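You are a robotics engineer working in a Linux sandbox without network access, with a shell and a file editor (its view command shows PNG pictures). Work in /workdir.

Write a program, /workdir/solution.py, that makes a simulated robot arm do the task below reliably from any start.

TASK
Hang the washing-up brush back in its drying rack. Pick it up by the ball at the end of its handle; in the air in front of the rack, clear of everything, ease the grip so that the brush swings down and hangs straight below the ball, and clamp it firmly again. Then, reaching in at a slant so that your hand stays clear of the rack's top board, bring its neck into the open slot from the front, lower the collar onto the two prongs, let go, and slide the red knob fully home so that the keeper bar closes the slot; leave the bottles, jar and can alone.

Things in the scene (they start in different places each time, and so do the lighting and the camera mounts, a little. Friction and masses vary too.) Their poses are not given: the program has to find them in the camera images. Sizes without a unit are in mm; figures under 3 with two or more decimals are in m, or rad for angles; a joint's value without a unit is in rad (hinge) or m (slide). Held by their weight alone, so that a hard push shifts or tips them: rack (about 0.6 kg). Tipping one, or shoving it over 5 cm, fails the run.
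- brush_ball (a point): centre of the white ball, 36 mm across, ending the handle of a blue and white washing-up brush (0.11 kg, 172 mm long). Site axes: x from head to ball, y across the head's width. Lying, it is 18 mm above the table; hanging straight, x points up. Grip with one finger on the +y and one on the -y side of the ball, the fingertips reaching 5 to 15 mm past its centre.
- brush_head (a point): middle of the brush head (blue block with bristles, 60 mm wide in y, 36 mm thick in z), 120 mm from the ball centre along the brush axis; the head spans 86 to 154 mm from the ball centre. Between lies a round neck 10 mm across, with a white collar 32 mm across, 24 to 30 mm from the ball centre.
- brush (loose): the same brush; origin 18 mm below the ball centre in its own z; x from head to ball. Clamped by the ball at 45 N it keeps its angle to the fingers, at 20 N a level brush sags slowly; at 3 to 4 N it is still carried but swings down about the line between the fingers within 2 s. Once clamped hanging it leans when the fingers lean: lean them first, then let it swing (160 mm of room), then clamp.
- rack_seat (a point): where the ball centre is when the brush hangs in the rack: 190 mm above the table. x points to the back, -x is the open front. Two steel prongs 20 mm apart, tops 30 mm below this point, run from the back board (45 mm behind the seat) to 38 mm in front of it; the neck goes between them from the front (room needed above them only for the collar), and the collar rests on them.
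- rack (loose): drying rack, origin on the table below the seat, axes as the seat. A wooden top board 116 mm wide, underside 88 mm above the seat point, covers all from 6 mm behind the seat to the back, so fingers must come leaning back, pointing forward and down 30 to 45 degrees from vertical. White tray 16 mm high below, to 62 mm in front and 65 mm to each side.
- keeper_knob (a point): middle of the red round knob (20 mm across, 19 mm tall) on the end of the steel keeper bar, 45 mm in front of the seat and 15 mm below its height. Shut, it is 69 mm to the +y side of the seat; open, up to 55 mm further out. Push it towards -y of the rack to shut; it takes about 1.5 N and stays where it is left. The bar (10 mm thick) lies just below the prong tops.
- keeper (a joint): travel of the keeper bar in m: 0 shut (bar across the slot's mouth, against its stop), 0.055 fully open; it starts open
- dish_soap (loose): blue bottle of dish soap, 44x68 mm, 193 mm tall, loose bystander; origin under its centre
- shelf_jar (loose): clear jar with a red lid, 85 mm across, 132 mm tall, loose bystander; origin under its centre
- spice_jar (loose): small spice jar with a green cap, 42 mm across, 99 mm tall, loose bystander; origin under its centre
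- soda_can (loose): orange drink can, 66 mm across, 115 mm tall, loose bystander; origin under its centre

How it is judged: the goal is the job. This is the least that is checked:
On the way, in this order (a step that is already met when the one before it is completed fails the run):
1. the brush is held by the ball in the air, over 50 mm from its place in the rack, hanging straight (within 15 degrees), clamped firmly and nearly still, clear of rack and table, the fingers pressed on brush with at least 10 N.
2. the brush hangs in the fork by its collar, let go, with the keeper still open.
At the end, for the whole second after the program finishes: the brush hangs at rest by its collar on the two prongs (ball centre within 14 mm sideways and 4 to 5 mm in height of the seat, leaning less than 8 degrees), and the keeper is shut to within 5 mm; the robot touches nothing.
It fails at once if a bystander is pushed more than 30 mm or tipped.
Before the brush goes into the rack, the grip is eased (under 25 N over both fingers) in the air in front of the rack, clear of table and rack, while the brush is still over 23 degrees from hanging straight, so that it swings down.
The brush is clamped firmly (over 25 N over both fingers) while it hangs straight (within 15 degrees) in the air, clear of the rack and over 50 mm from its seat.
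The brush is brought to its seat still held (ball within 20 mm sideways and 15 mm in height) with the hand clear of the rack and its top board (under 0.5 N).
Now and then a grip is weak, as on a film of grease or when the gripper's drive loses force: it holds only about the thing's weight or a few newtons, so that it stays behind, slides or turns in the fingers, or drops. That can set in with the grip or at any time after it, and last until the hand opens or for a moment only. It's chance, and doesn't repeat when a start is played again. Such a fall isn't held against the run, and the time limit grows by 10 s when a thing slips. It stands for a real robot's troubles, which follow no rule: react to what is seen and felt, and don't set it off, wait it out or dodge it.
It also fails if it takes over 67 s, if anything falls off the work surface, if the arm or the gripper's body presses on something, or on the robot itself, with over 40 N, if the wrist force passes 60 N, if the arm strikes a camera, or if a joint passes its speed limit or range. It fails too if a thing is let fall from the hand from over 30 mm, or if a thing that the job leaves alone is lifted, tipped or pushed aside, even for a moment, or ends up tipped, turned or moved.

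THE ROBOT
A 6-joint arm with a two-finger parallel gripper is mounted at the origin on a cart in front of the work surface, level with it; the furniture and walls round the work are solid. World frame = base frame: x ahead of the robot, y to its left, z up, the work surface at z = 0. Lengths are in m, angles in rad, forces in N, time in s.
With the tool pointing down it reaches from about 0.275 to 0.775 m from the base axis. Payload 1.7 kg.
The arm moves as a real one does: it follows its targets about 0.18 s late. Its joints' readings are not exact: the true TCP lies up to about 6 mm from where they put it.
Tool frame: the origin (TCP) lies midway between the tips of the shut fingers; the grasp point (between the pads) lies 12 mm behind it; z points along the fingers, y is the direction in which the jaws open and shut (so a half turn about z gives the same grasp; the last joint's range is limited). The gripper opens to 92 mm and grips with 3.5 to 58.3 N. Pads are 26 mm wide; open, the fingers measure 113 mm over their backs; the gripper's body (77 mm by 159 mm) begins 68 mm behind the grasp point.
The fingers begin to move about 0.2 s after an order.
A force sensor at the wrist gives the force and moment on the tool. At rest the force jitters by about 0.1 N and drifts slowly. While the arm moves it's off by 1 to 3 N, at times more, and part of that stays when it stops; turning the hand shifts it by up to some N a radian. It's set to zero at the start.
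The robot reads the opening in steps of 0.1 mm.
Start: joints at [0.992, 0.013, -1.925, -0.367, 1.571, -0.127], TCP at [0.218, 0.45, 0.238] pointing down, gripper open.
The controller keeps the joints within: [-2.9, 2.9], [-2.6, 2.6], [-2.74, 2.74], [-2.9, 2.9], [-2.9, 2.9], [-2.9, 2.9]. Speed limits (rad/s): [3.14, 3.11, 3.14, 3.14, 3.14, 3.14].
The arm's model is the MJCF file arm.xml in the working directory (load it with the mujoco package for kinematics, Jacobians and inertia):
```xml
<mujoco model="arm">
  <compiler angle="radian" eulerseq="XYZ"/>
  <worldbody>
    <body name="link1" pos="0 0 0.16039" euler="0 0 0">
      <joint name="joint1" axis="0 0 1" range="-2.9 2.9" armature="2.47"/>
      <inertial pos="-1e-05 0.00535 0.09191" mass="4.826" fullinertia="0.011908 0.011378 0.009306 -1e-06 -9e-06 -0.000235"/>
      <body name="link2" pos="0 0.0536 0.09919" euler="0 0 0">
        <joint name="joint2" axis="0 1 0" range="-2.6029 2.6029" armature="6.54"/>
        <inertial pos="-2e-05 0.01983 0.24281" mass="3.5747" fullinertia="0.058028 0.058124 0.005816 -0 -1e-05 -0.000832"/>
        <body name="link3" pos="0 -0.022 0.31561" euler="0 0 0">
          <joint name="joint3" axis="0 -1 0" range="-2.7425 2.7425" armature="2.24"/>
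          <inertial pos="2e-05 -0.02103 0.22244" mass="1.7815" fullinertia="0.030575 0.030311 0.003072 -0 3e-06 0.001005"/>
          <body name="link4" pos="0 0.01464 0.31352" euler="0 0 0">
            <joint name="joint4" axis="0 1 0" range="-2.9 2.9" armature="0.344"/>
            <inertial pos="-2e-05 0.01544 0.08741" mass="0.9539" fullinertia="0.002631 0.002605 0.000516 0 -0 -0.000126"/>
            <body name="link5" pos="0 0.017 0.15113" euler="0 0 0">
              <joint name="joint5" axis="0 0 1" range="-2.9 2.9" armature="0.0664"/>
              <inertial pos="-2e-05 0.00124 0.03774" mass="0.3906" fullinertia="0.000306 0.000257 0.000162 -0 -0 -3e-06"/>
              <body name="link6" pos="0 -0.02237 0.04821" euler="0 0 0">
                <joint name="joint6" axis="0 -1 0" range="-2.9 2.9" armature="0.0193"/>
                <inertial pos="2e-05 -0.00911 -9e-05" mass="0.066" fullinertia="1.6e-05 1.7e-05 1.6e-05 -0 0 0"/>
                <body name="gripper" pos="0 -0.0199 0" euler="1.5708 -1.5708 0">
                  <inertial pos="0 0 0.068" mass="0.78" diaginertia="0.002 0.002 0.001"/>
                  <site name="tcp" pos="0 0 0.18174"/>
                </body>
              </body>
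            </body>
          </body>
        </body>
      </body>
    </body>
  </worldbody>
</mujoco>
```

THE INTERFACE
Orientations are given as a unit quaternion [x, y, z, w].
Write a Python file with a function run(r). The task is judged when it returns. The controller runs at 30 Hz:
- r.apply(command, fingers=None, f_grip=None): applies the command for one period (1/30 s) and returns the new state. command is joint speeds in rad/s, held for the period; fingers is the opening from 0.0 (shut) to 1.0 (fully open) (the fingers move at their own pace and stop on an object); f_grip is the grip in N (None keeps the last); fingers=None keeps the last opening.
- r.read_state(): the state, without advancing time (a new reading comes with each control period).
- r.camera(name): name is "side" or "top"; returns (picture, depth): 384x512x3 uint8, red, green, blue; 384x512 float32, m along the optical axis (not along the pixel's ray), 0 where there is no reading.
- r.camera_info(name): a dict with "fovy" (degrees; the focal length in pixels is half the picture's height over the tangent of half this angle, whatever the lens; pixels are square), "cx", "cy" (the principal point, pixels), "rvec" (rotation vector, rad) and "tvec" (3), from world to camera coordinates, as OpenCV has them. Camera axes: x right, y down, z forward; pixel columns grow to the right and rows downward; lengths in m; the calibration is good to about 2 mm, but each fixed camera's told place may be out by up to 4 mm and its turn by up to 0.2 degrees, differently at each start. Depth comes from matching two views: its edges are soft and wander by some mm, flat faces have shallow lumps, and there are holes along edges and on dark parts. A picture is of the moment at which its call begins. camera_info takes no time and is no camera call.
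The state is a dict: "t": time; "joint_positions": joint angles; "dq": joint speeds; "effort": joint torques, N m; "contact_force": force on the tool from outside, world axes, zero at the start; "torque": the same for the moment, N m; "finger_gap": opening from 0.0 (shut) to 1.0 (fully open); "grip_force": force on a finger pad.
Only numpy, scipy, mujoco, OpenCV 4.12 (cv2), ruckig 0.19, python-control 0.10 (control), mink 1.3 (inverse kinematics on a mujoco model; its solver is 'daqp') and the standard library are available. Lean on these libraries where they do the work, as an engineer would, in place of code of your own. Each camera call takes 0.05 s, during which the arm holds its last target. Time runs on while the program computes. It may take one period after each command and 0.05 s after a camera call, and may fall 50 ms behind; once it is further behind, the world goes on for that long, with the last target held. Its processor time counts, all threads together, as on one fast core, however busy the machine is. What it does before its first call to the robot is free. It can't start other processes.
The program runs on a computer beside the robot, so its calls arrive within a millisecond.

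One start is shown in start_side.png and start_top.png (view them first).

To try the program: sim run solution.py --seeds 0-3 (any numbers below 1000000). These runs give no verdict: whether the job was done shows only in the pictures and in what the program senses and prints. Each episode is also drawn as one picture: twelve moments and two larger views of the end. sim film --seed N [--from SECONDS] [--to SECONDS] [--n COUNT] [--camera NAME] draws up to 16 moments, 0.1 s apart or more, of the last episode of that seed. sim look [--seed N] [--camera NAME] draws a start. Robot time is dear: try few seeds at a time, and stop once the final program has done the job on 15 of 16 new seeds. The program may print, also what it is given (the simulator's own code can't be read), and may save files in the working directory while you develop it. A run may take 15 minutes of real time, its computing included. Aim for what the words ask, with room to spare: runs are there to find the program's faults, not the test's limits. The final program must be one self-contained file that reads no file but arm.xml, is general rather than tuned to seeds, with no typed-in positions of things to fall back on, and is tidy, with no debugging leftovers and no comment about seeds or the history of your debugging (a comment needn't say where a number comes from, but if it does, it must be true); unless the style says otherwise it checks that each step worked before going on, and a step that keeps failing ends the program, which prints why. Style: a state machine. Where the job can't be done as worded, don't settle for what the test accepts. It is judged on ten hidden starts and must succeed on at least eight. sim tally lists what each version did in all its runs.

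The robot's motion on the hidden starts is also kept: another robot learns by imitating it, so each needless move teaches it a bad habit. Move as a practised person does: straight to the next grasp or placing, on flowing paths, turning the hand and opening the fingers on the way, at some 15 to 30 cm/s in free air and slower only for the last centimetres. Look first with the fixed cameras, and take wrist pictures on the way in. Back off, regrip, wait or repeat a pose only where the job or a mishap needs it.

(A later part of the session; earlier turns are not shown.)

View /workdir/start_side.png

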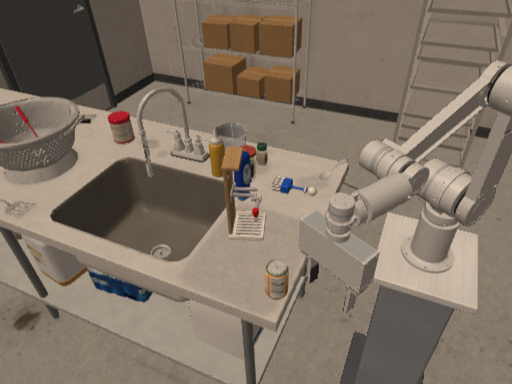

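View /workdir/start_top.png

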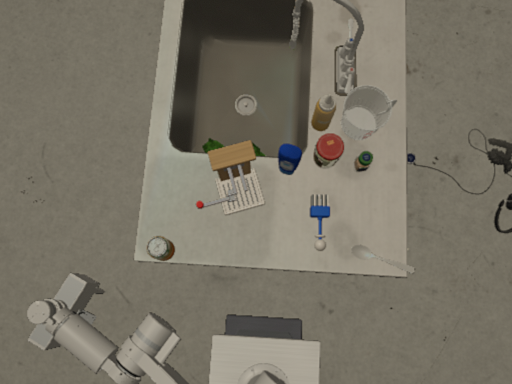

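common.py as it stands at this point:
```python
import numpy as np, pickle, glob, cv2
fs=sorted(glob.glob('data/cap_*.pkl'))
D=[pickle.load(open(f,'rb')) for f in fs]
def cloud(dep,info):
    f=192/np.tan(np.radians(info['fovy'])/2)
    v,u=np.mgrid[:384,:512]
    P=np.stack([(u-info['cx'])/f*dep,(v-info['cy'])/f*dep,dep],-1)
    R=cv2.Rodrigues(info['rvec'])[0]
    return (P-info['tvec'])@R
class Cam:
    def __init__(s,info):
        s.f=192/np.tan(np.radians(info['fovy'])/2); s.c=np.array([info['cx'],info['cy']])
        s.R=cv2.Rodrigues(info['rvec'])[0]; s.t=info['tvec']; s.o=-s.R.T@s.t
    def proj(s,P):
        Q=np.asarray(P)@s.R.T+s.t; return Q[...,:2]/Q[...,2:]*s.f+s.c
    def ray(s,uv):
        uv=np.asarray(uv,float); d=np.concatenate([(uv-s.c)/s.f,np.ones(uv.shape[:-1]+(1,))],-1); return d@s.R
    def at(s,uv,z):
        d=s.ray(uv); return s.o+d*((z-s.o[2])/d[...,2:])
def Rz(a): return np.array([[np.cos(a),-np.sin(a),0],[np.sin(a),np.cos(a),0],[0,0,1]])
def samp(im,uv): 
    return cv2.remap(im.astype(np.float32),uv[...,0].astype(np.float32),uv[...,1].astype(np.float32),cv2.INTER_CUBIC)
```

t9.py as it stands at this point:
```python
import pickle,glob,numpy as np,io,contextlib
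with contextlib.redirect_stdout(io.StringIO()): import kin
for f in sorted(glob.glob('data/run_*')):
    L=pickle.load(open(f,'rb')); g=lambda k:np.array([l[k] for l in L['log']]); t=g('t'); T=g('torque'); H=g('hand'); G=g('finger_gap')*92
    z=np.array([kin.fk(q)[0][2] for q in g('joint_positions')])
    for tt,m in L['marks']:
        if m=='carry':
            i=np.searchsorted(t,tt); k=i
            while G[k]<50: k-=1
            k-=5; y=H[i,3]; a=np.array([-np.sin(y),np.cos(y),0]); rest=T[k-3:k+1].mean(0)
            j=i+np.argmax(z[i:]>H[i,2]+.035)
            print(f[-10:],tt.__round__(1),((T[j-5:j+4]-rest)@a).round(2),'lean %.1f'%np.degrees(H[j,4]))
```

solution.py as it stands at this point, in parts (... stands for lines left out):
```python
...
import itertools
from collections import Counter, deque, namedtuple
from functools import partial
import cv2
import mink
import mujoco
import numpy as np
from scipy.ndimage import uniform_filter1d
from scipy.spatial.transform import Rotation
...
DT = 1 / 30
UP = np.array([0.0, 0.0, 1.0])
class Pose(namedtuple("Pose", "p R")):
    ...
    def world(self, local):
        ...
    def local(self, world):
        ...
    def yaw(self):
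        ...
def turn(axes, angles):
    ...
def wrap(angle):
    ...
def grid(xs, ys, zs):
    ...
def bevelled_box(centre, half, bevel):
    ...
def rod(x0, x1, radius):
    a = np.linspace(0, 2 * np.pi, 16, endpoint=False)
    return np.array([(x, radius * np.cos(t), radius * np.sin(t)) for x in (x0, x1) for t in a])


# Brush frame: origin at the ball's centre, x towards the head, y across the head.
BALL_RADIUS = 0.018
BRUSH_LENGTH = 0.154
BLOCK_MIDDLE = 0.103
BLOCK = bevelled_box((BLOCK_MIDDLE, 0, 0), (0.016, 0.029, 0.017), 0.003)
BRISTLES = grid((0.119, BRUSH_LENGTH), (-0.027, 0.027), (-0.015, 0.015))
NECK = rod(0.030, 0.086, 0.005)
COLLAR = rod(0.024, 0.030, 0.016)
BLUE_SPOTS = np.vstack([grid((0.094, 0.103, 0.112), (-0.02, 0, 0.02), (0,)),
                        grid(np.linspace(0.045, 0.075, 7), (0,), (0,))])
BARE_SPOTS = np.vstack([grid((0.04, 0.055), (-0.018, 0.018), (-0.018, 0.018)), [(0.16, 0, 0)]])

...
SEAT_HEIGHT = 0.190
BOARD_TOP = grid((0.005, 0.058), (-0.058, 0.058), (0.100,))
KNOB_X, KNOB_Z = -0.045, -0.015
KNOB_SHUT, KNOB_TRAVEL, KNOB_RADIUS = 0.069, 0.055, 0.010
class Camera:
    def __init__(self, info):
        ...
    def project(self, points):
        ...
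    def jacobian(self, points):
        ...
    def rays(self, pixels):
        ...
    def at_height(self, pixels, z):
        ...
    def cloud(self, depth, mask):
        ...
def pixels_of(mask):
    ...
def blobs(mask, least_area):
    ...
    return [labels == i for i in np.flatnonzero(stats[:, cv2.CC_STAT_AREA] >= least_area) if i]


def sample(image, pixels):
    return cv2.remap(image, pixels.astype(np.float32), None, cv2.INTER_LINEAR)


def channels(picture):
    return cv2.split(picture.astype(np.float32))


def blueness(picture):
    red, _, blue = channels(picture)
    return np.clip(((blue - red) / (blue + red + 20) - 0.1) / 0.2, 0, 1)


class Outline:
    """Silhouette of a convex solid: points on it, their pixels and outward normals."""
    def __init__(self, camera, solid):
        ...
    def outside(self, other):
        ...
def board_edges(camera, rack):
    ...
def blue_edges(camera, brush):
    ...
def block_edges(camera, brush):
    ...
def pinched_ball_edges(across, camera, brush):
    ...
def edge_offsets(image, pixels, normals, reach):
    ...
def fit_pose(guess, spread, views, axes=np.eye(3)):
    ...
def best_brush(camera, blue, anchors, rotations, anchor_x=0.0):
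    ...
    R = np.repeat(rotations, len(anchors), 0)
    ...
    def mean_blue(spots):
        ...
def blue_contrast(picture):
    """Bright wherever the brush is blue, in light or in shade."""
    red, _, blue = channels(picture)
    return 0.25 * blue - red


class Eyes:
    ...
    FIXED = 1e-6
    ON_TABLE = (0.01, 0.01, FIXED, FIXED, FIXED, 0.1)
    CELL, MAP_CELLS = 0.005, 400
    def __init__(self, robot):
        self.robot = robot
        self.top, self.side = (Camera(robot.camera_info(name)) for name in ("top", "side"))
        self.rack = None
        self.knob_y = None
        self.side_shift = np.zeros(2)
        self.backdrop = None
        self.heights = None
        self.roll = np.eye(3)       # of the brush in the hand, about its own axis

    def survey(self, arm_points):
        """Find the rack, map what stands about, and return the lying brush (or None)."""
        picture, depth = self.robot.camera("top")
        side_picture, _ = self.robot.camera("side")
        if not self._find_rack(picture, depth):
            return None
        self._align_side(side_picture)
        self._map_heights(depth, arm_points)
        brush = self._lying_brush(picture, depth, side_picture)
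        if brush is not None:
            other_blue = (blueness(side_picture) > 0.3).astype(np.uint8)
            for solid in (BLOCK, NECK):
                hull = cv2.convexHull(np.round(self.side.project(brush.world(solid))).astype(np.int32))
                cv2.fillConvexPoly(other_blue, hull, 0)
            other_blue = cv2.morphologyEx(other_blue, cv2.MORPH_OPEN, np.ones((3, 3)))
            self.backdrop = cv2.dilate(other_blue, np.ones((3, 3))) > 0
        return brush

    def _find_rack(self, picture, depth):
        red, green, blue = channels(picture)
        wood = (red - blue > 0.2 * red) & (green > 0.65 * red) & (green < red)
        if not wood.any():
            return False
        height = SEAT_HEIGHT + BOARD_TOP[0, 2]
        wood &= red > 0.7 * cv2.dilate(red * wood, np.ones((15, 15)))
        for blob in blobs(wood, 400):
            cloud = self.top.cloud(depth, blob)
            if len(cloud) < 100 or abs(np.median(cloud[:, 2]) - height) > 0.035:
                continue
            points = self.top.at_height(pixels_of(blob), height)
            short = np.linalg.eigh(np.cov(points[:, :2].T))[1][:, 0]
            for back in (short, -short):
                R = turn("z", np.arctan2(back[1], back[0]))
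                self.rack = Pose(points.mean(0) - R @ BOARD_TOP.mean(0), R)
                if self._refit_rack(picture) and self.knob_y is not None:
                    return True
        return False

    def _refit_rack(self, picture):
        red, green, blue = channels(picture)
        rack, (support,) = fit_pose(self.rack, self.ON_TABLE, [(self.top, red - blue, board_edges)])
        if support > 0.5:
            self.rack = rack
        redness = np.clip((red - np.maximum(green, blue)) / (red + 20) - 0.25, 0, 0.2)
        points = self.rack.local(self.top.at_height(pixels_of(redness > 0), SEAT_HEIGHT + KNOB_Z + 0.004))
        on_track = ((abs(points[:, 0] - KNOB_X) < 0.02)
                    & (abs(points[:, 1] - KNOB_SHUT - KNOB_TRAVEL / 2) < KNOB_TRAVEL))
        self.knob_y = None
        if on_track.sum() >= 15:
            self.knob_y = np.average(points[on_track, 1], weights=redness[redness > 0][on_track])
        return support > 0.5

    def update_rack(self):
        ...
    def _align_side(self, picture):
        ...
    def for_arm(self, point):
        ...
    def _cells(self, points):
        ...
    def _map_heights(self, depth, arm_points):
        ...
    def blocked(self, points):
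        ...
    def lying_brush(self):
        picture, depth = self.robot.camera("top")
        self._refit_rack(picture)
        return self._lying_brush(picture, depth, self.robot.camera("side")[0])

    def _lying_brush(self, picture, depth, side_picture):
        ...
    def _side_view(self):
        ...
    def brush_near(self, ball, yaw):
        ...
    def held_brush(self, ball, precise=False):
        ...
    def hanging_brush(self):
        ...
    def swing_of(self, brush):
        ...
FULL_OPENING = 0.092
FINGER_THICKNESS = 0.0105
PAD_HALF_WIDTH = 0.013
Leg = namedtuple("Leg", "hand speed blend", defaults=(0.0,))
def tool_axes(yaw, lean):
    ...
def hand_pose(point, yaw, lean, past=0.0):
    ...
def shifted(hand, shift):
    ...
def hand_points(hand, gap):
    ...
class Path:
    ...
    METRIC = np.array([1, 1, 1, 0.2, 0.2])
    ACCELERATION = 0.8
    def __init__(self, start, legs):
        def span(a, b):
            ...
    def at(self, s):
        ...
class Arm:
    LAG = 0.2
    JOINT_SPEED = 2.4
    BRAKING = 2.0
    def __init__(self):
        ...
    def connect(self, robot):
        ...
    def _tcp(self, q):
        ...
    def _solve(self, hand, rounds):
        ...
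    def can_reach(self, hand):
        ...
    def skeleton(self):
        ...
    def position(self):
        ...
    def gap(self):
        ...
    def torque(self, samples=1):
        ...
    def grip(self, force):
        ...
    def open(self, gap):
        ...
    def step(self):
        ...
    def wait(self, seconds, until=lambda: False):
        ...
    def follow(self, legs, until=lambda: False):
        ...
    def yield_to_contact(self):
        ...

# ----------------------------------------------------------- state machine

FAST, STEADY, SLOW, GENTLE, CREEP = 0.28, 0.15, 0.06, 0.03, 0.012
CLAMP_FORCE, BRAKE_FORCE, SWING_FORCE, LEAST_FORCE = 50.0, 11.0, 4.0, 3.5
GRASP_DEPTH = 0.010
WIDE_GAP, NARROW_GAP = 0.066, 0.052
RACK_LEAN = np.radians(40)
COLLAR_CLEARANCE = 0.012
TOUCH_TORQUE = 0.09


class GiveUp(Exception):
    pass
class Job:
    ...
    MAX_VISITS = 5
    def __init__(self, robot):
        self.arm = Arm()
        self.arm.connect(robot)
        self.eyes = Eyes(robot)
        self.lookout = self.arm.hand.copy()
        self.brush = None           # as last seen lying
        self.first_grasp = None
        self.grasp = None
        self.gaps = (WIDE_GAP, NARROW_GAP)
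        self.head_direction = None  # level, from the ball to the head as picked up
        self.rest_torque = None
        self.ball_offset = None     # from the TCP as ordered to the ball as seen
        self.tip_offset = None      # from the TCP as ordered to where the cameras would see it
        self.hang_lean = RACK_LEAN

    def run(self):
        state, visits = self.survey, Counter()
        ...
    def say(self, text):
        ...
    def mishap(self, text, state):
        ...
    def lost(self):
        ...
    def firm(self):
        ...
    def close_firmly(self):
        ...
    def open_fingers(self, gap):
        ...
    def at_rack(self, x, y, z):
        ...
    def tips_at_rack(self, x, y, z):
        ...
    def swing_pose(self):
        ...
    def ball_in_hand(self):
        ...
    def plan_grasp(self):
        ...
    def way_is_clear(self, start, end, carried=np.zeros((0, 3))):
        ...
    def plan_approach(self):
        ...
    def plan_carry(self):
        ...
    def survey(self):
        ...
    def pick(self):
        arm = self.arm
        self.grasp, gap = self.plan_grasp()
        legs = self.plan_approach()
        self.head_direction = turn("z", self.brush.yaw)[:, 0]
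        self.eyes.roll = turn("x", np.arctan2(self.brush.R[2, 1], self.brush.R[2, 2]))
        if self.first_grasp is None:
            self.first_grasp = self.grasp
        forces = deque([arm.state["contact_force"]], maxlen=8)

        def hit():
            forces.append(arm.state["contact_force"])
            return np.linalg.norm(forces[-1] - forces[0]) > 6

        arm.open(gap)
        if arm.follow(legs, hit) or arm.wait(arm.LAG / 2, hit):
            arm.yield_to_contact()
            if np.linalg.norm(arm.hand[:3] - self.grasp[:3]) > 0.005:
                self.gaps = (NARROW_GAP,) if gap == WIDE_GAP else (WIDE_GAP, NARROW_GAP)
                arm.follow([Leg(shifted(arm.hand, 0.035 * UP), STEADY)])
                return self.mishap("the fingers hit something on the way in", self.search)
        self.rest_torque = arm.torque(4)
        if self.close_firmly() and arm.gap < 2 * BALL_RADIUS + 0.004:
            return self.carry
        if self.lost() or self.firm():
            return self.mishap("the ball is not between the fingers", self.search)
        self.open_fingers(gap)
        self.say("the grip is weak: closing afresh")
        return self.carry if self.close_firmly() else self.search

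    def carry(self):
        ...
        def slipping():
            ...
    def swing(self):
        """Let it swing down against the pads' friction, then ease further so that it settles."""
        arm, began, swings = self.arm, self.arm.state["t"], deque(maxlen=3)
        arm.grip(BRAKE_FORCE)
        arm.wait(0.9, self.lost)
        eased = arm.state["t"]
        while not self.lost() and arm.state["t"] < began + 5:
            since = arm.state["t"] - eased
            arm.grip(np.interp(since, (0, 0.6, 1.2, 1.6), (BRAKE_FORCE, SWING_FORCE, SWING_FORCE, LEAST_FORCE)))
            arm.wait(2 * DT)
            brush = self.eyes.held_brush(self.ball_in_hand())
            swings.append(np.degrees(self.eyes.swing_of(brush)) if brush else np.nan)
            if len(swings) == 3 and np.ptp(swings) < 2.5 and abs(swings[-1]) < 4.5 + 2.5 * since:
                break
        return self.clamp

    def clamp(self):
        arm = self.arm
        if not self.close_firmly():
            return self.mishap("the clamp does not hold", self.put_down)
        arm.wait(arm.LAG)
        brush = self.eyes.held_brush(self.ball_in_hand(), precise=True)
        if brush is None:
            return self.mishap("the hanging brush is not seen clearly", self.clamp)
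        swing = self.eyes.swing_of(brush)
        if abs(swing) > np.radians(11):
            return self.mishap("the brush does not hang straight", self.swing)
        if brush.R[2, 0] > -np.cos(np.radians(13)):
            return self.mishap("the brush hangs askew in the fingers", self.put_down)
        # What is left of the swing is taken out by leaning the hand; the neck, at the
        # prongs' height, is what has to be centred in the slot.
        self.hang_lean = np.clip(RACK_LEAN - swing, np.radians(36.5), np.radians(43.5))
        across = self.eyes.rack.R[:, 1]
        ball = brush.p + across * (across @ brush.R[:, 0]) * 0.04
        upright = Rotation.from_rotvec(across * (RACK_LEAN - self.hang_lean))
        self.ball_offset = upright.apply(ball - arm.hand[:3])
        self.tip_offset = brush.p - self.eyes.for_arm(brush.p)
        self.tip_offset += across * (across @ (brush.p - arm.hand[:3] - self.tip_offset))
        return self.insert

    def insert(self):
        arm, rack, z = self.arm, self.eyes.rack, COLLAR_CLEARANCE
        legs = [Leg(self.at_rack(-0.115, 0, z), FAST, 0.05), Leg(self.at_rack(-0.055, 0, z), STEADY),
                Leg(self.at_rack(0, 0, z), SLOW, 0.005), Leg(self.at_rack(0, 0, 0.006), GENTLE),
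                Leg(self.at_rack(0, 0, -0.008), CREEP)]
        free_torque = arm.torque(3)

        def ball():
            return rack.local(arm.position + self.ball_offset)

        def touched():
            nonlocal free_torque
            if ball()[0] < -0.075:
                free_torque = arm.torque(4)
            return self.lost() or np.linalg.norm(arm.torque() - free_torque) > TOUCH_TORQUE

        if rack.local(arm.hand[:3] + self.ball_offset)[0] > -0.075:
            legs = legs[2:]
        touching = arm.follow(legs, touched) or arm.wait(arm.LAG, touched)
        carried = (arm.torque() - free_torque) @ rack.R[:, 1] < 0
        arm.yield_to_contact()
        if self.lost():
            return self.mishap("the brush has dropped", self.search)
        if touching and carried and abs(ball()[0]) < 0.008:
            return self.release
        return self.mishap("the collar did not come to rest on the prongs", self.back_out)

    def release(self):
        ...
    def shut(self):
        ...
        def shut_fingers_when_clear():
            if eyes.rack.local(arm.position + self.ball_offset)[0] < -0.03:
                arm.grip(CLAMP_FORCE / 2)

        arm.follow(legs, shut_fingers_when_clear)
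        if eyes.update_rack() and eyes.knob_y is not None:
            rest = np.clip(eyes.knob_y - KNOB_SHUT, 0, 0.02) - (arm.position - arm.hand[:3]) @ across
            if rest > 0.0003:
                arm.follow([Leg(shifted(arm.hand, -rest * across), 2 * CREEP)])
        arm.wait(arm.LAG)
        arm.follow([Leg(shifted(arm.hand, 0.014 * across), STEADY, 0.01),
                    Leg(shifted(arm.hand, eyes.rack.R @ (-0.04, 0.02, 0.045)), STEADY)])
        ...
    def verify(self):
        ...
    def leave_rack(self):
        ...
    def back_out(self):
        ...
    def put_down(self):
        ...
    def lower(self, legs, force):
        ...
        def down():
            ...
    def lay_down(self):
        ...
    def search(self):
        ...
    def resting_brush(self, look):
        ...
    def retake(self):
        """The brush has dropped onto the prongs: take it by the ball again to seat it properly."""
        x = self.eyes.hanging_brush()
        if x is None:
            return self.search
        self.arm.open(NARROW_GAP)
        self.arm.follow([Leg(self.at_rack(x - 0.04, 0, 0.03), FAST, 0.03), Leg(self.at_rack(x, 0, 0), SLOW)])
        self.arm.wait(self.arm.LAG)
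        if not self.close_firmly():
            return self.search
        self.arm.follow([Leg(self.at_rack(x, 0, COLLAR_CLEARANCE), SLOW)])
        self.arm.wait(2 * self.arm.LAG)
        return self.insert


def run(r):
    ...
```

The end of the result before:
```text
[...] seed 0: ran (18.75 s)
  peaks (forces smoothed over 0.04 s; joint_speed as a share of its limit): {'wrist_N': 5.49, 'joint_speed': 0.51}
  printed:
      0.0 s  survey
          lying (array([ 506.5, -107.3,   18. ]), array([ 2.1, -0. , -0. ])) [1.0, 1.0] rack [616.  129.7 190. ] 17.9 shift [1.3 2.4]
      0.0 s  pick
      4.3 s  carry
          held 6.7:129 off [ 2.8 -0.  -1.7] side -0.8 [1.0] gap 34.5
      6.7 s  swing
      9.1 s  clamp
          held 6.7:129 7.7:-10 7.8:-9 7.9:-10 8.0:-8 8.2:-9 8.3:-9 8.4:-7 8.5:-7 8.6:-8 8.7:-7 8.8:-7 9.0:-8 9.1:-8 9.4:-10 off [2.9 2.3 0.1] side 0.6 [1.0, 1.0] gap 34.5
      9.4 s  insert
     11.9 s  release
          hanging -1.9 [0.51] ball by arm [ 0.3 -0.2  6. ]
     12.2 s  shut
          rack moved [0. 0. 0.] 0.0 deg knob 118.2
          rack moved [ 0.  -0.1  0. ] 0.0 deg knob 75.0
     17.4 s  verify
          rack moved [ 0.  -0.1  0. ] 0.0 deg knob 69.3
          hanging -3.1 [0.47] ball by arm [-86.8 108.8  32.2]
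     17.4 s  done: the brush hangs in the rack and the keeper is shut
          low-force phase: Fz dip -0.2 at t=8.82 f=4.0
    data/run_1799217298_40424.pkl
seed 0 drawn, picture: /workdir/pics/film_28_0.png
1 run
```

```bash
cd /workdir; cat > e5.py <<'E'
exec(open('ed.py').read())
between('''        red, green, blue = channels(picture)
        wood =''',"            points = self.top.at_height(pixels_of(blob)",'''        red, _, blue = channels(picture)
        height = SEAT_HEIGHT + BOARD_TOP[0, 2]
        wood = (red - blue > 0.15 * red) & (depth > 0)
        wood[wood] = abs(self.top.cloud(depth, wood)[:, 2] - height) < 0.03
        for blob in blobs(wood, 250):
''')
rep('''                if self._refit_rack(picture) and self.knob_y is not None:
                    return True''','''                self._refit_rack(picture)
                if self._refit_rack(picture) and self.knob_y is not None:
                    return True''')
rep("RACK_LEAN = np.radians(40)","RACK_LEAN, LEAN_TRIM = np.radians(39.5), np.radians(5)")
rep("(0, 0.6, 1.2, 1.6)","(0, 0.6, 0.9, 1.2)")
rep("< 4.5 + 2.5 * since","< 5 + 1.5 * since")
rep("abs(swing) > np.radians(11)","abs(swing) > np.radians(13)")
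between("        if brush.R[2, 0] > -np.cos","        self.tip_offset = brush.p",'''        across = self.eyes.rack.R[:, 1]
        if abs(across @ brush.R[:, 0]) > np.sin(np.radians(10)):
            return self.mishap("the brush hangs askew in the fingers", self.put_down)
        # What is left of the swing is taken out by leaning the hand on the way in.  It is
        # the neck, just under the collar, that has to be centred in the slot.
        trim = np.clip(swing, -LEAN_TRIM, LEAN_TRIM)
        self.hang_lean = RACK_LEAN - trim
        neck = brush.world((NECK_AT_PRONGS, 0, 0)) - arm.hand[:3]
        self.ball_offset = Rotation.from_rotvec(across * trim).apply(neck) + NECK_AT_PRONGS * UP
''')
rep("BLOCK_MIDDLE = 0.103\n","BLOCK_MIDDLE = 0.103\nNECK_AT_PRONGS = 0.04\n")
between("            arm.yield_to_contact()\n            if np.linalg.norm(arm.hand[:3] - self.grasp","        self.rest_torque =",'''            arm.yield_to_contact()
            if np.linalg.norm(arm.hand[:3] - self.grasp[:3]) > 0.004:
                self.gaps = (NARROW_GAP,) if gap == WIDE_GAP else (WIDE_GAP, NARROW_GAP)
                arm.follow([Leg(shifted(arm.hand, 0.035 * UP), STEADY)])
                return self.mishap("the fingers hit something on the way in", self.search)
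            arm.follow([Leg(shifted(arm.hand, 0.001 * UP), GENTLE)])
            arm.wait(2 * arm.LAG)
''')
rep('''            arm.wait(arm.LAG)
            if eyes.hanging_brush() is not None:
                return self.retake
        elif arm.hand''','''            arm.wait(arm.LAG)
        if self.tip_offset is not None and eyes.hanging_brush() is not None:
            return self.retake
        if arm.hand''')
rep('''        self.arm.open(NARROW_GAP)
''','''        self.hang_lean = RACK_LEAN
        self.ball_offset = self.tip_offset - GRASP_DEPTH * tool_axes(self.eyes.rack.yaw, RACK_LEAN)[:, 2]
        self.arm.open(NARROW_GAP)
''')
open('solution.py','w').write(s)
E
python e5.py; cat > t10.py <<'E'
import pickle,glob
from common import D
from solution import *
np.set_printoptions(precision=1,suppress=True,linewidth=200)
S=[({n:d[n+'_info'] for n in('top','side')},{n:d[n][0] for n in('top','side')}) for d in D]; seen=set()
for f in sorted(glob.glob('data/run_*')):
    if f.split('_')[-1] in seen: continue
    seen.add(f.split('_')[-1]); L=pickle.load(open(f,'rb')); S.append((L['info'],{p[1]:(p[2],p[3] is not None and p[3].astype(np.float32)) for p in L['pics'][:2]}))
for info,pic in S:
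    out=[]
    for gain in ((1,1,1),(1.15,1,.8),(.85,1,1.15),(.55,.55,.55),(1.4,1.4,1.4)):
        class F:
            def camera_info(s,n): return info[n]
            def camera(s,n): return (pic[n][0]*np.array(gain)).clip(0,255).astype(np.uint8),pic[n][1]
        e=Eyes(F()); b=e.survey(np.zeros((1,3)))
        out.append(np.r_[e.rack.p[:2]*1e3,np.degrees(e.rack.yaw),b.p*1e3,np.degrees(b.yaw),e.side_shift] if b else np.full(9,np.nan))
    print(out[0],'spread',np.abs(np.array(out)-out[0]).max(0))
E
python t10.py
i=0; for c in "17:'insert',1.5,'drop',0.9" "18:'clamp',0,'weak'" "19:'insert',0.1,'weak'"; do i=$((i+1)); (cat solution.py devtail.py inj.py; echo "WEAK=mk(${c#*:})") > dev$i.py; sim run dev$i.py --seeds ${c%%:*} > out$i.txt 2>&1 & done; wait; cat out[1-3].txt
```

```text
[603.9 208.4  34.1 461.  -75.8  18.    2.8   0.1  -1.3] spread [0.2 0.1 0.1 0.1 0.2 0.  0.1 0.1 0.2]
[ 597.6  133.9   19.5  492.8 -156.4   18.   -13.2   -0.5    1.8] spread [0.6 0.6 0.6 0.2 0.1 0.  0.1 0.2 0. ]
[ 585.6  123.2   28.2  464.6 -126.    18.    13.1   -0.3   -0.4] spread [0.3 0.2 0.1 0.1 0.3 0.  0.1 0.1 0.1]
[ 616.   129.8   17.9  506.5 -107.2   18.     2.1    1.3    2.4] spread [ 60.2  19.3 180.1   0.1   0.1   0.    0.1   0.2   0.1]
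[624.5 158.5  19.  456.4 -81.   18.   21.3  -0.9  -0.3] spread [nan nan nan nan nan nan nan nan nan]
[ 620.9  188.7   22.6  460.7 -130.3   18.   -26.4   -0.2    0.6] spread [nan nan nan nan nan nan nan nan nan]
[ 609.8  198.6   21.8  498.8 -179.9   18.    16.9   -1.     0.8] spread [0.1 0.2 0.2 0.1 0.1 0.  0.  0.1 0. ]
[606.8 138.3  24.4 480.3 -99.1  18.   10.2  -0.5  -0.3] spread [nan nan nan nan nan nan nan nan nan]
[ 585.5  123.2   28.2  464.6 -126.    18.    13.1   -0.3   -0.4] spread [0.3 0.2 0.1 0.1 0.3 0.  0.1 0.1 0.2]
[ 620.9  188.7   22.6  460.7 -130.3   18.   -26.4   -0.2    0.6] spread [nan nan nan nan nan nan nan nan nan]
[624.5 158.5  19.  456.4 -81.   18.   21.3  -0.9  -0.3] spread [nan nan nan nan nan nan nan nan nan]
[ 597.6  133.9   19.4  492.8 -156.5   18.   -13.1   -0.5    1.8] spread [0.7 0.6 0.6 0.1 0.  0.  0.1 0.2 0. ]
[ 630.3  196.3   22.3  513.1 -104.2   18.    23.3    3.1    0. ] spread [nan nan nan nan nan nan nan nan nan]
[ 581.8  154.1   18.3  498.2 -172.4   18.    25.6   -4.    -0.8] spread [0.6 0.2 0.2 0.3 0.8 0.  0.3 0.1 0.4]
[593.1 205.7  20.7 448.  -96.7  18.   22.3  -0.8  -0.2] spread [0.3 0.2 0.1 0.1 0.1 0.  0.1 0.1 0. ]
[616.2 191.8  18.6 442.6 -91.6  18.   -2.8   0.4   1.2] spread [nan nan nan nan nan nan nan nan nan]
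[605.8 144.1  23.9 428.7 -78.5  18.  -26.4  -1.5  -0.3] spread [nan nan nan nan nan nan nan nan nan]
[ 619.5  119.    24.2  457.  -127.5   18.    13.4   -0.2   -1.3] spread [nan nan nan nan nan nan nan nan nan]
[ 616.   129.7   17.9  506.5 -107.3   18.     2.1    1.3    2.4] spread [ 60.2  19.3 180.1   0.2   0.1   0.    0.    0.2   0.1]
[620.2 145.   32.7 473.  -84.   18.   -1.9  -0.4  -0.6] spread [0.1 0.2 0.2 0.1 0.2 0.  0.  0.1 0.1]
seed 17: ran (23.5 s, 0.07 s of it while the program computed)
  peaks (forces smoothed over 0.04 s; joint_speed as a share of its limit): {'wrist_N': 5.67, 'joint_speed': 0.36}
  printed:
      0.0 s  survey
          lying (array([ 457. , -127.5,   18. ]), array([13.4, -0. ,  0. ])) [1.0, 1.0] rack [619.5 119.  190. ] 24.2 shift [-0.2 -1.3]
      0.0 s  pick
      4.4 s  carry
          held 6.6:128 off [-1.9 -0.  -1.6] side -1.3 [1.0] gap 34.5
      6.6 s  swing
      8.6 s  clamp
          held 6.6:128 7.7:6 7.8:9 7.9:9 8.0:7 8.1:8 8.2:7 8.3:5 8.5:5 8.6:5 8.9:5 off [-5.2  5.6 -9.1] side 1.9 [1.0, 0.64] gap 34.2
      8.9 s  insert
          INJECT drop at 10.4 [-30.4  -7.   13.2]
     10.8 s  the collar did not come to rest on the prongs
     10.8 s  back_out
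          rack moved [-0. -0.  0.] 0.0 deg knob 108.7
     12.2 s  search
          hanging -26.2 [0.62] ball by arm [-150.2    2.5   55.1]
     12.7 s  retake
          hanging -26.0 [0.6] ball by arm [-150.2    2.5   55.1]
     15.5 s  insert
     16.9 s  release
          hanging -0.2 [0.43] ball by arm [ 0.5 -0.3 -0.6]
     17.2 s  shut
          rack moved [-0.  0.  0.] -0.0 deg knob 108.7
          rack moved [-0.  0.  0.] -0.0 deg knob 74.6
     22.1 s  verify
          rack moved [ 0.1 -0.1  0. ] 0.0 deg knob 69.2
          hanging -0.5 [0.51] ball by arm [-87.2 109.7  32.4]
     22.1 s  done: the brush hangs in the rack and the keeper is shut
          low-force phase: Fz dip -0.2 at t=8.43 f=4.0
    data/run_1799217471_43657.pkl
seed 17 drawn, picture: /workdir/pics/film_31_17.png
1 run
seed 18: ran (36.94 s, 0.19 s of it while the program computed)
  peaks (forces smoothed over 0.04 s; joint_speed as a share of its limit): {'wrist_N': 7.18, 'joint_speed': 0.53}
  printed:
      0.0 s  survey
          lying (array([475.5, -98.2,  18. ]), array([-1.3, -0. ,  0. ])) [1.0, 1.0] rack [600.8 182.6 190. ] 18.9 shift [0.1 0.2]
      0.0 s  pick
      4.4 s  carry
      4.9 s  the brush slips in the fingers
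      4.9 s  put_down
      6.3 s  search
          near (array([460.6, -91.4,  18. ]), np.float64(-4.645146770566642)) [1.0]
          near (array([460.6, -91. ,  18. ]), np.float64(-4.940885703470067)) [1.0]
      7.0 s  pick
      8.4 s  carry
          held 10.8:128 off [ 0.3 -0.  -2.8] side -2.2 [0.91] gap 34.5
     10.8 s  swing
     12.9 s  clamp
          INJECT weak at 12.9 [-171.6    0.2  103. ]
     13.8 s  the clamp does not hold
     13.8 s  put_down
     20.3 s  search
          near (array([409.6, -91.4,  18. ]), np.float64(-2.4192469370640968)) [1.0]
          near (array([409.6, -91.4,  18. ]), np.float64(-2.459926050400103)) [1.0]
     21.0 s  pick
     22.3 s  carry
     24.7 s  swing
     27.0 s  clamp
          held 10.8:128 11.8:-12 11.9:-12 12.1:-12 12.2:-12 12.3:-11 12.4:-8 12.5:-4 12.6:-5 12.8:-7 12.9:-4 24.7:128 25.7:-12 25.8:-12 25.9:-12 26.1:-12 26.2:-11 26.3:-10 26.4:-9 26.5:-8 26.6:-7 26.8:-8 26.9:-8 27.0:-7 27.3:-9 off [0.9 6.5 0.4] side 0.2 [1.0, 0.93] gap 34.5
     27.3 s  insert
     29.9 s  release
          hanging -0.4 [0.47] ball by arm [ 0.1 -0.1  4.3]
     30.2 s  shut
          rack moved [-0. -0. -0.] 0.0 deg knob 120.1
          rack moved [ 0.2 -0.9 -0. ] 0.4 deg knob 76.1
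     35.5 s  verify
          rack moved [ 0. -0. -0.] 0.1 deg knob 68.7
          hanging -1.2 [0.27] ball by arm [-89.8 108.8  32.5]
     35.5 s  done: the brush hangs in the rack and the keeper is shut
          low-force phase: Fz dip -1.6 at t=14.72 f=3.5
    data/run_1799217504_9858.pkl
seed 18 drawn, picture: /workdir/pics/film_32_18.png
1 run
seed 19: ran (18.28 s, 0.15 s of it while the program computed)
  peaks (forces smoothed over 0.04 s; joint_speed as a share of its limit): {'wrist_N': 2.4, 'joint_speed': 0.4}
  printed:
      0.0 s  survey
          lying (array([489.2, -80.9,  18. ]), array([-10.8,  -0. ,   0. ])) [1.0, 1.0] rack [602.5 206.5 190. ] 18.8 shift [-0.6 -0.5]
      0.0 s  pick
      4.5 s  carry
          held 6.9:131 off [ 2.3 -0.  -4.1] side 1.9 [0.94] gap 34.5
      6.9 s  swing
      8.8 s  clamp
          held 6.9:131 7.9:-0 8.1:5 8.2:-0 8.3:2 8.4:3 8.5:-0 8.6:2 8.8:2 9.1:2 off [0.9 7.3 0.4] side 0.5 [1.0, 1.0] gap 34.5
      9.1 s  insert
          INJECT weak at 9.2 [-170.8   -0.5  102.9]
     11.6 s  release
          hanging -2.0 [0.57] ball by arm [ 0.1 -0.1  4.7]
     11.9 s  shut
          rack moved [-0. -0.  0.] 0.0 deg knob 110.4
          rack moved [ 0.  -0.4  0. ] 0.2 deg knob 75.8
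     16.9 s  verify
          rack moved [ 0.3 -0.9  0. ] 0.5 deg knob 69.5
          hanging -2.0 [0.38] ball by arm [-84.6 109.7  33.3]
     16.9 s  done: the brush hangs in the rack and the keeper is shut
          low-force phase: Fz dip -1.4 at t=10.00 f=3.5
    data/run_1799217471_39960.pkl
seed 19 drawn, picture: /workdir/pics/film_30_19.png
1 run
```

```bash
cd /workdir; cat > e6.py <<'E'
exec(open('ed.py').read())
s=s.replace("self.robot.camera(","self._look(")
rep('''    def survey(self, arm_points):''','''    def _look(self, name):
        """Picture and depth; the picture is balanced so that the scene's median colour is mid grey."""
        picture, depth = self.robot.camera(name)
        if name not in self.gains:
            self.gains[name] = np.diag(128 / np.maximum(np.median(picture[::4, ::4], (0, 1)), 1))
        return cv2.transform(picture.astype(np.float32), self.gains[name]), depth

    def survey(self, arm_points):''')
rep("        self.rack = None\n","        self.gains = {}\n        self.rack = None\n")
rep("for back in (short, -short):","for back in sorted((short, -short), key=lambda d: -d @ points[0, :2]):")
rep('''def channels(picture):
    return cv2.split(picture.astype(np.float32))


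''','')
s=s.replace("channels(","cv2.split(")
open('solution.py','w').write(s)
E
python e6.py; python t10.py; python - <<'E'
import pickle,glob,numpy as np
np.set_printoptions(precision=2,suppress=True)
L=pickle.load(open('data/run_1799217471_43657.pkl','rb'))
for l in L['log']:
    if 6.6<l['t']<8.9: print('%.2f %.2f %.1f'%(l['t'],l['finger_gap']*92,l['grip_force']),l['contact_force'][2].round(1),l['torque'][1].round(2),end=' | ')
E
```

```text
[603.8 208.3  34.2 460.9 -76.   18.    2.8   0.1  -1.2] spread [0.  0.  0.  0.2 0.2 0.  0.  0.  0.2]
[ 597.5  133.7   19.5  492.8 -156.5   18.   -13.1   -0.5    1.7] spread [0.  0.  0.  0.  0.1 0.  0.  0.1 0.1]
[ 585.5  123.1   28.2  464.5 -126.1   18.    13.2   -0.3   -0.4] spread [0.  0.  0.  0.2 0.2 0.  0.  0.  0.2]
[ 615.9  129.7   17.9  506.5 -107.3   18.     2.1    1.3    2.4] spread [0.  0.  0.  0.1 0.  0.  0.  0.2 0. ]
[624.5 158.6  19.  456.4 -81.   18.   21.3  -0.9  -0.2] spread [0.  0.  0.  0.1 0.1 0.  0.  0.  0.1]
[ 620.8  188.7   22.6  460.7 -130.3   18.   -26.4   -0.2    0.6] spread [0.  0.1 0.1 0.  0.  0.  0.  0.  0.1]
[ 609.7  198.7   21.8  498.8 -180.    18.    16.9   -1.     0.9] spread [0.  0.  0.  0.1 0.2 0.  0.1 0.  0. ]
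[606.8 138.3  24.4 480.3 -99.1  18.   10.2  -0.5  -0.3] spread [0. 0. 0. 0. 0. 0. 0. 0. 0.]
[ 585.5  123.1   28.2  464.6 -126.1   18.    13.1   -0.3   -0.4] spread [0.  0.  0.  0.1 0.2 0.  0.  0.  0.2]
[ 620.8  188.7   22.6  460.7 -130.3   18.   -26.4   -0.2    0.6] spread [0.  0.  0.  0.  0.  0.  0.  0.  0.1]
[624.5 158.5  19.  456.4 -81.   18.   21.3  -0.9  -0.2] spread [0.  0.  0.  0.1 0.1 0.  0.  0.1 0.1]
[ 597.5  133.7   19.5  492.8 -156.6   18.   -13.1   -0.6    1.8] spread [0.  0.  0.  0.  0.2 0.  0.  0.1 0.2]
[ 630.2  196.3   22.3  513.1 -104.3   18.    23.3    3.1    0.1] spread [0.  0.  0.  0.1 0.1 0.  0.  0.1 0. ]
[ 581.7  154.1   18.3  498.2 -172.5   18.    25.6   -4.    -0.8] spread [0.  0.  0.  0.  0.1 0.  0.  0.  0. ]
[593.1 205.7  20.7 448.  -96.8  18.   22.4  -0.8  -0.2] spread [0.  0.  0.  0.  0.1 0.  0.1 0.  0. ]
[616.2 191.8  18.6 442.7 -91.7  18.   -2.7   0.4   1.3] spread [0.  0.  0.  0.  0.1 0.  0.1 0.  0. ]
[605.8 144.1  23.9 428.3 -78.6  18.  -26.5  -2.   -0.3] spread [0.  0.  0.  0.5 0.2 0.  0.1 0.5 0.2]
[ 619.5  119.    24.3  457.  -127.4   18.    13.4   -0.2   -1.3] spread [0.  0.  0.  0.  0.1 0.  0.  0.  0. ]
[ 615.9  129.7   17.9  506.5 -107.3   18.     2.1    1.3    2.4] spread [0.  0.  0.  0.2 0.1 0.  0.  0.2 0. ]
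[620.1 144.9  32.7 472.9 -84.1  18.   -1.8  -0.4  -0.5] spread [0.  0.1 0.1 0.  0.1 0.  0.  0.  0.1]
[602.4 206.4  18.8 489.2 -81.   18.  -10.8  -0.6  -0.5] spread [0. 0. 0. 0. 0. 0. 0. 0. 0.]
[600.7 182.5  19.  475.5 -98.3  18.   -1.3   0.1   0.3] spread [0.  0.  0.  0.  0.1 0.  0.1 0.1 0.1]
6.63 34.50 50.0 -0.2 0.64 | 6.72 35.32 11.0 -0.1 0.57 | 6.75 35.32 11.0 0.1 0.55 | 6.78 35.32 11.0 0.1 0.53 | 6.82 35.32 11.0 0.1 0.48 | 6.85 35.32 11.0 0.3 0.42 | 6.88 35.32 11.0 -0.1 0.39 | 6.92 35.32 11.0 -0.8 0.43 | 6.95 35.32 11.0 -1.9 0.57 | 6.98 35.32 11.0 -2.5 0.74 | 7.02 35.32 11.0 -2.3 0.84 | 7.05 35.32 11.0 -1.4 0.83 | 7.08 35.32 11.0 -0.5 0.71 | 7.12 35.32 11.0 0.2 0.61 | 7.15 35.32 11.0 0.4 0.57 | 7.18 35.32 11.0 0.2 0.55 | 7.22 35.32 11.0 -0.3 0.55 | 7.25 35.32 11.0 -0.6 0.57 | 7.28 35.32 11.0 -0.9 0.58 | 7.32 35.32 11.0 -1.2 0.58 | 7.35 35.32 11.0 -1.0 0.54 | 7.38 35.32 11.0 -0.9 0.5 | 7.42 35.32 11.0 -0.7 0.46 | 7.45 35.32 11.0 -0.5 0.43 | 7.48 35.32 11.0 -0.5 0.41 | 7.52 35.32 11.0 -0.5 0.44 | 7.55 35.32 11.0 -0.6 0.53 | 7.58 35.32 11.0 -0.7 0.63 | 7.62 35.32 11.0 -0.7 0.63 | 7.65 35.32 11.0 -0.7 0.63 | 7.73 35.32 10.2 -0.7 0.57 | 7.77 35.32 10.2 -0.6 0.53 | 7.85 35.32 8.9 -0.6 0.53 | 7.88 35.32 8.9 -0.7 0.56 | 7.97 35.42 7.5 -0.6 0.58 | 8.00 35.42 7.5 -0.7 0.59 | 8.08 35.52 6.1 -0.5 0.55 | 8.12 35.52 6.1 -0.6 0.55 | 8.20 35.52 4.8 -0.7 0.55 | 8.23 35.52 4.8 -0.6 0.56 | 8.32 35.62 4.0 -0.6 0.56 | 8.35 35.62 4.0 -0.6 0.57 | 8.43 35.62 4.0 -0.9 0.56 | 8.47 35.62 4.0 -0.7 0.56 | 8.55 35.52 4.0 0.2 0.47 | 8.58 35.52 4.0 0.4 0.49 | 8.67 34.29 50.0 -0.3 0.6 | 8.70 34.19 50.0 -0.7 0.54 | 8.73 34.19 50.0 -0.7 0.53 | 8.77 34.19 50.0 -0.5 0.55 | 8.80 34.19 50.0 -0.5 0.55 | 8.83 34.19 50.0 -0.5 0.56 | 8.87 34.19 50.0 -0.8 0.57 |
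```

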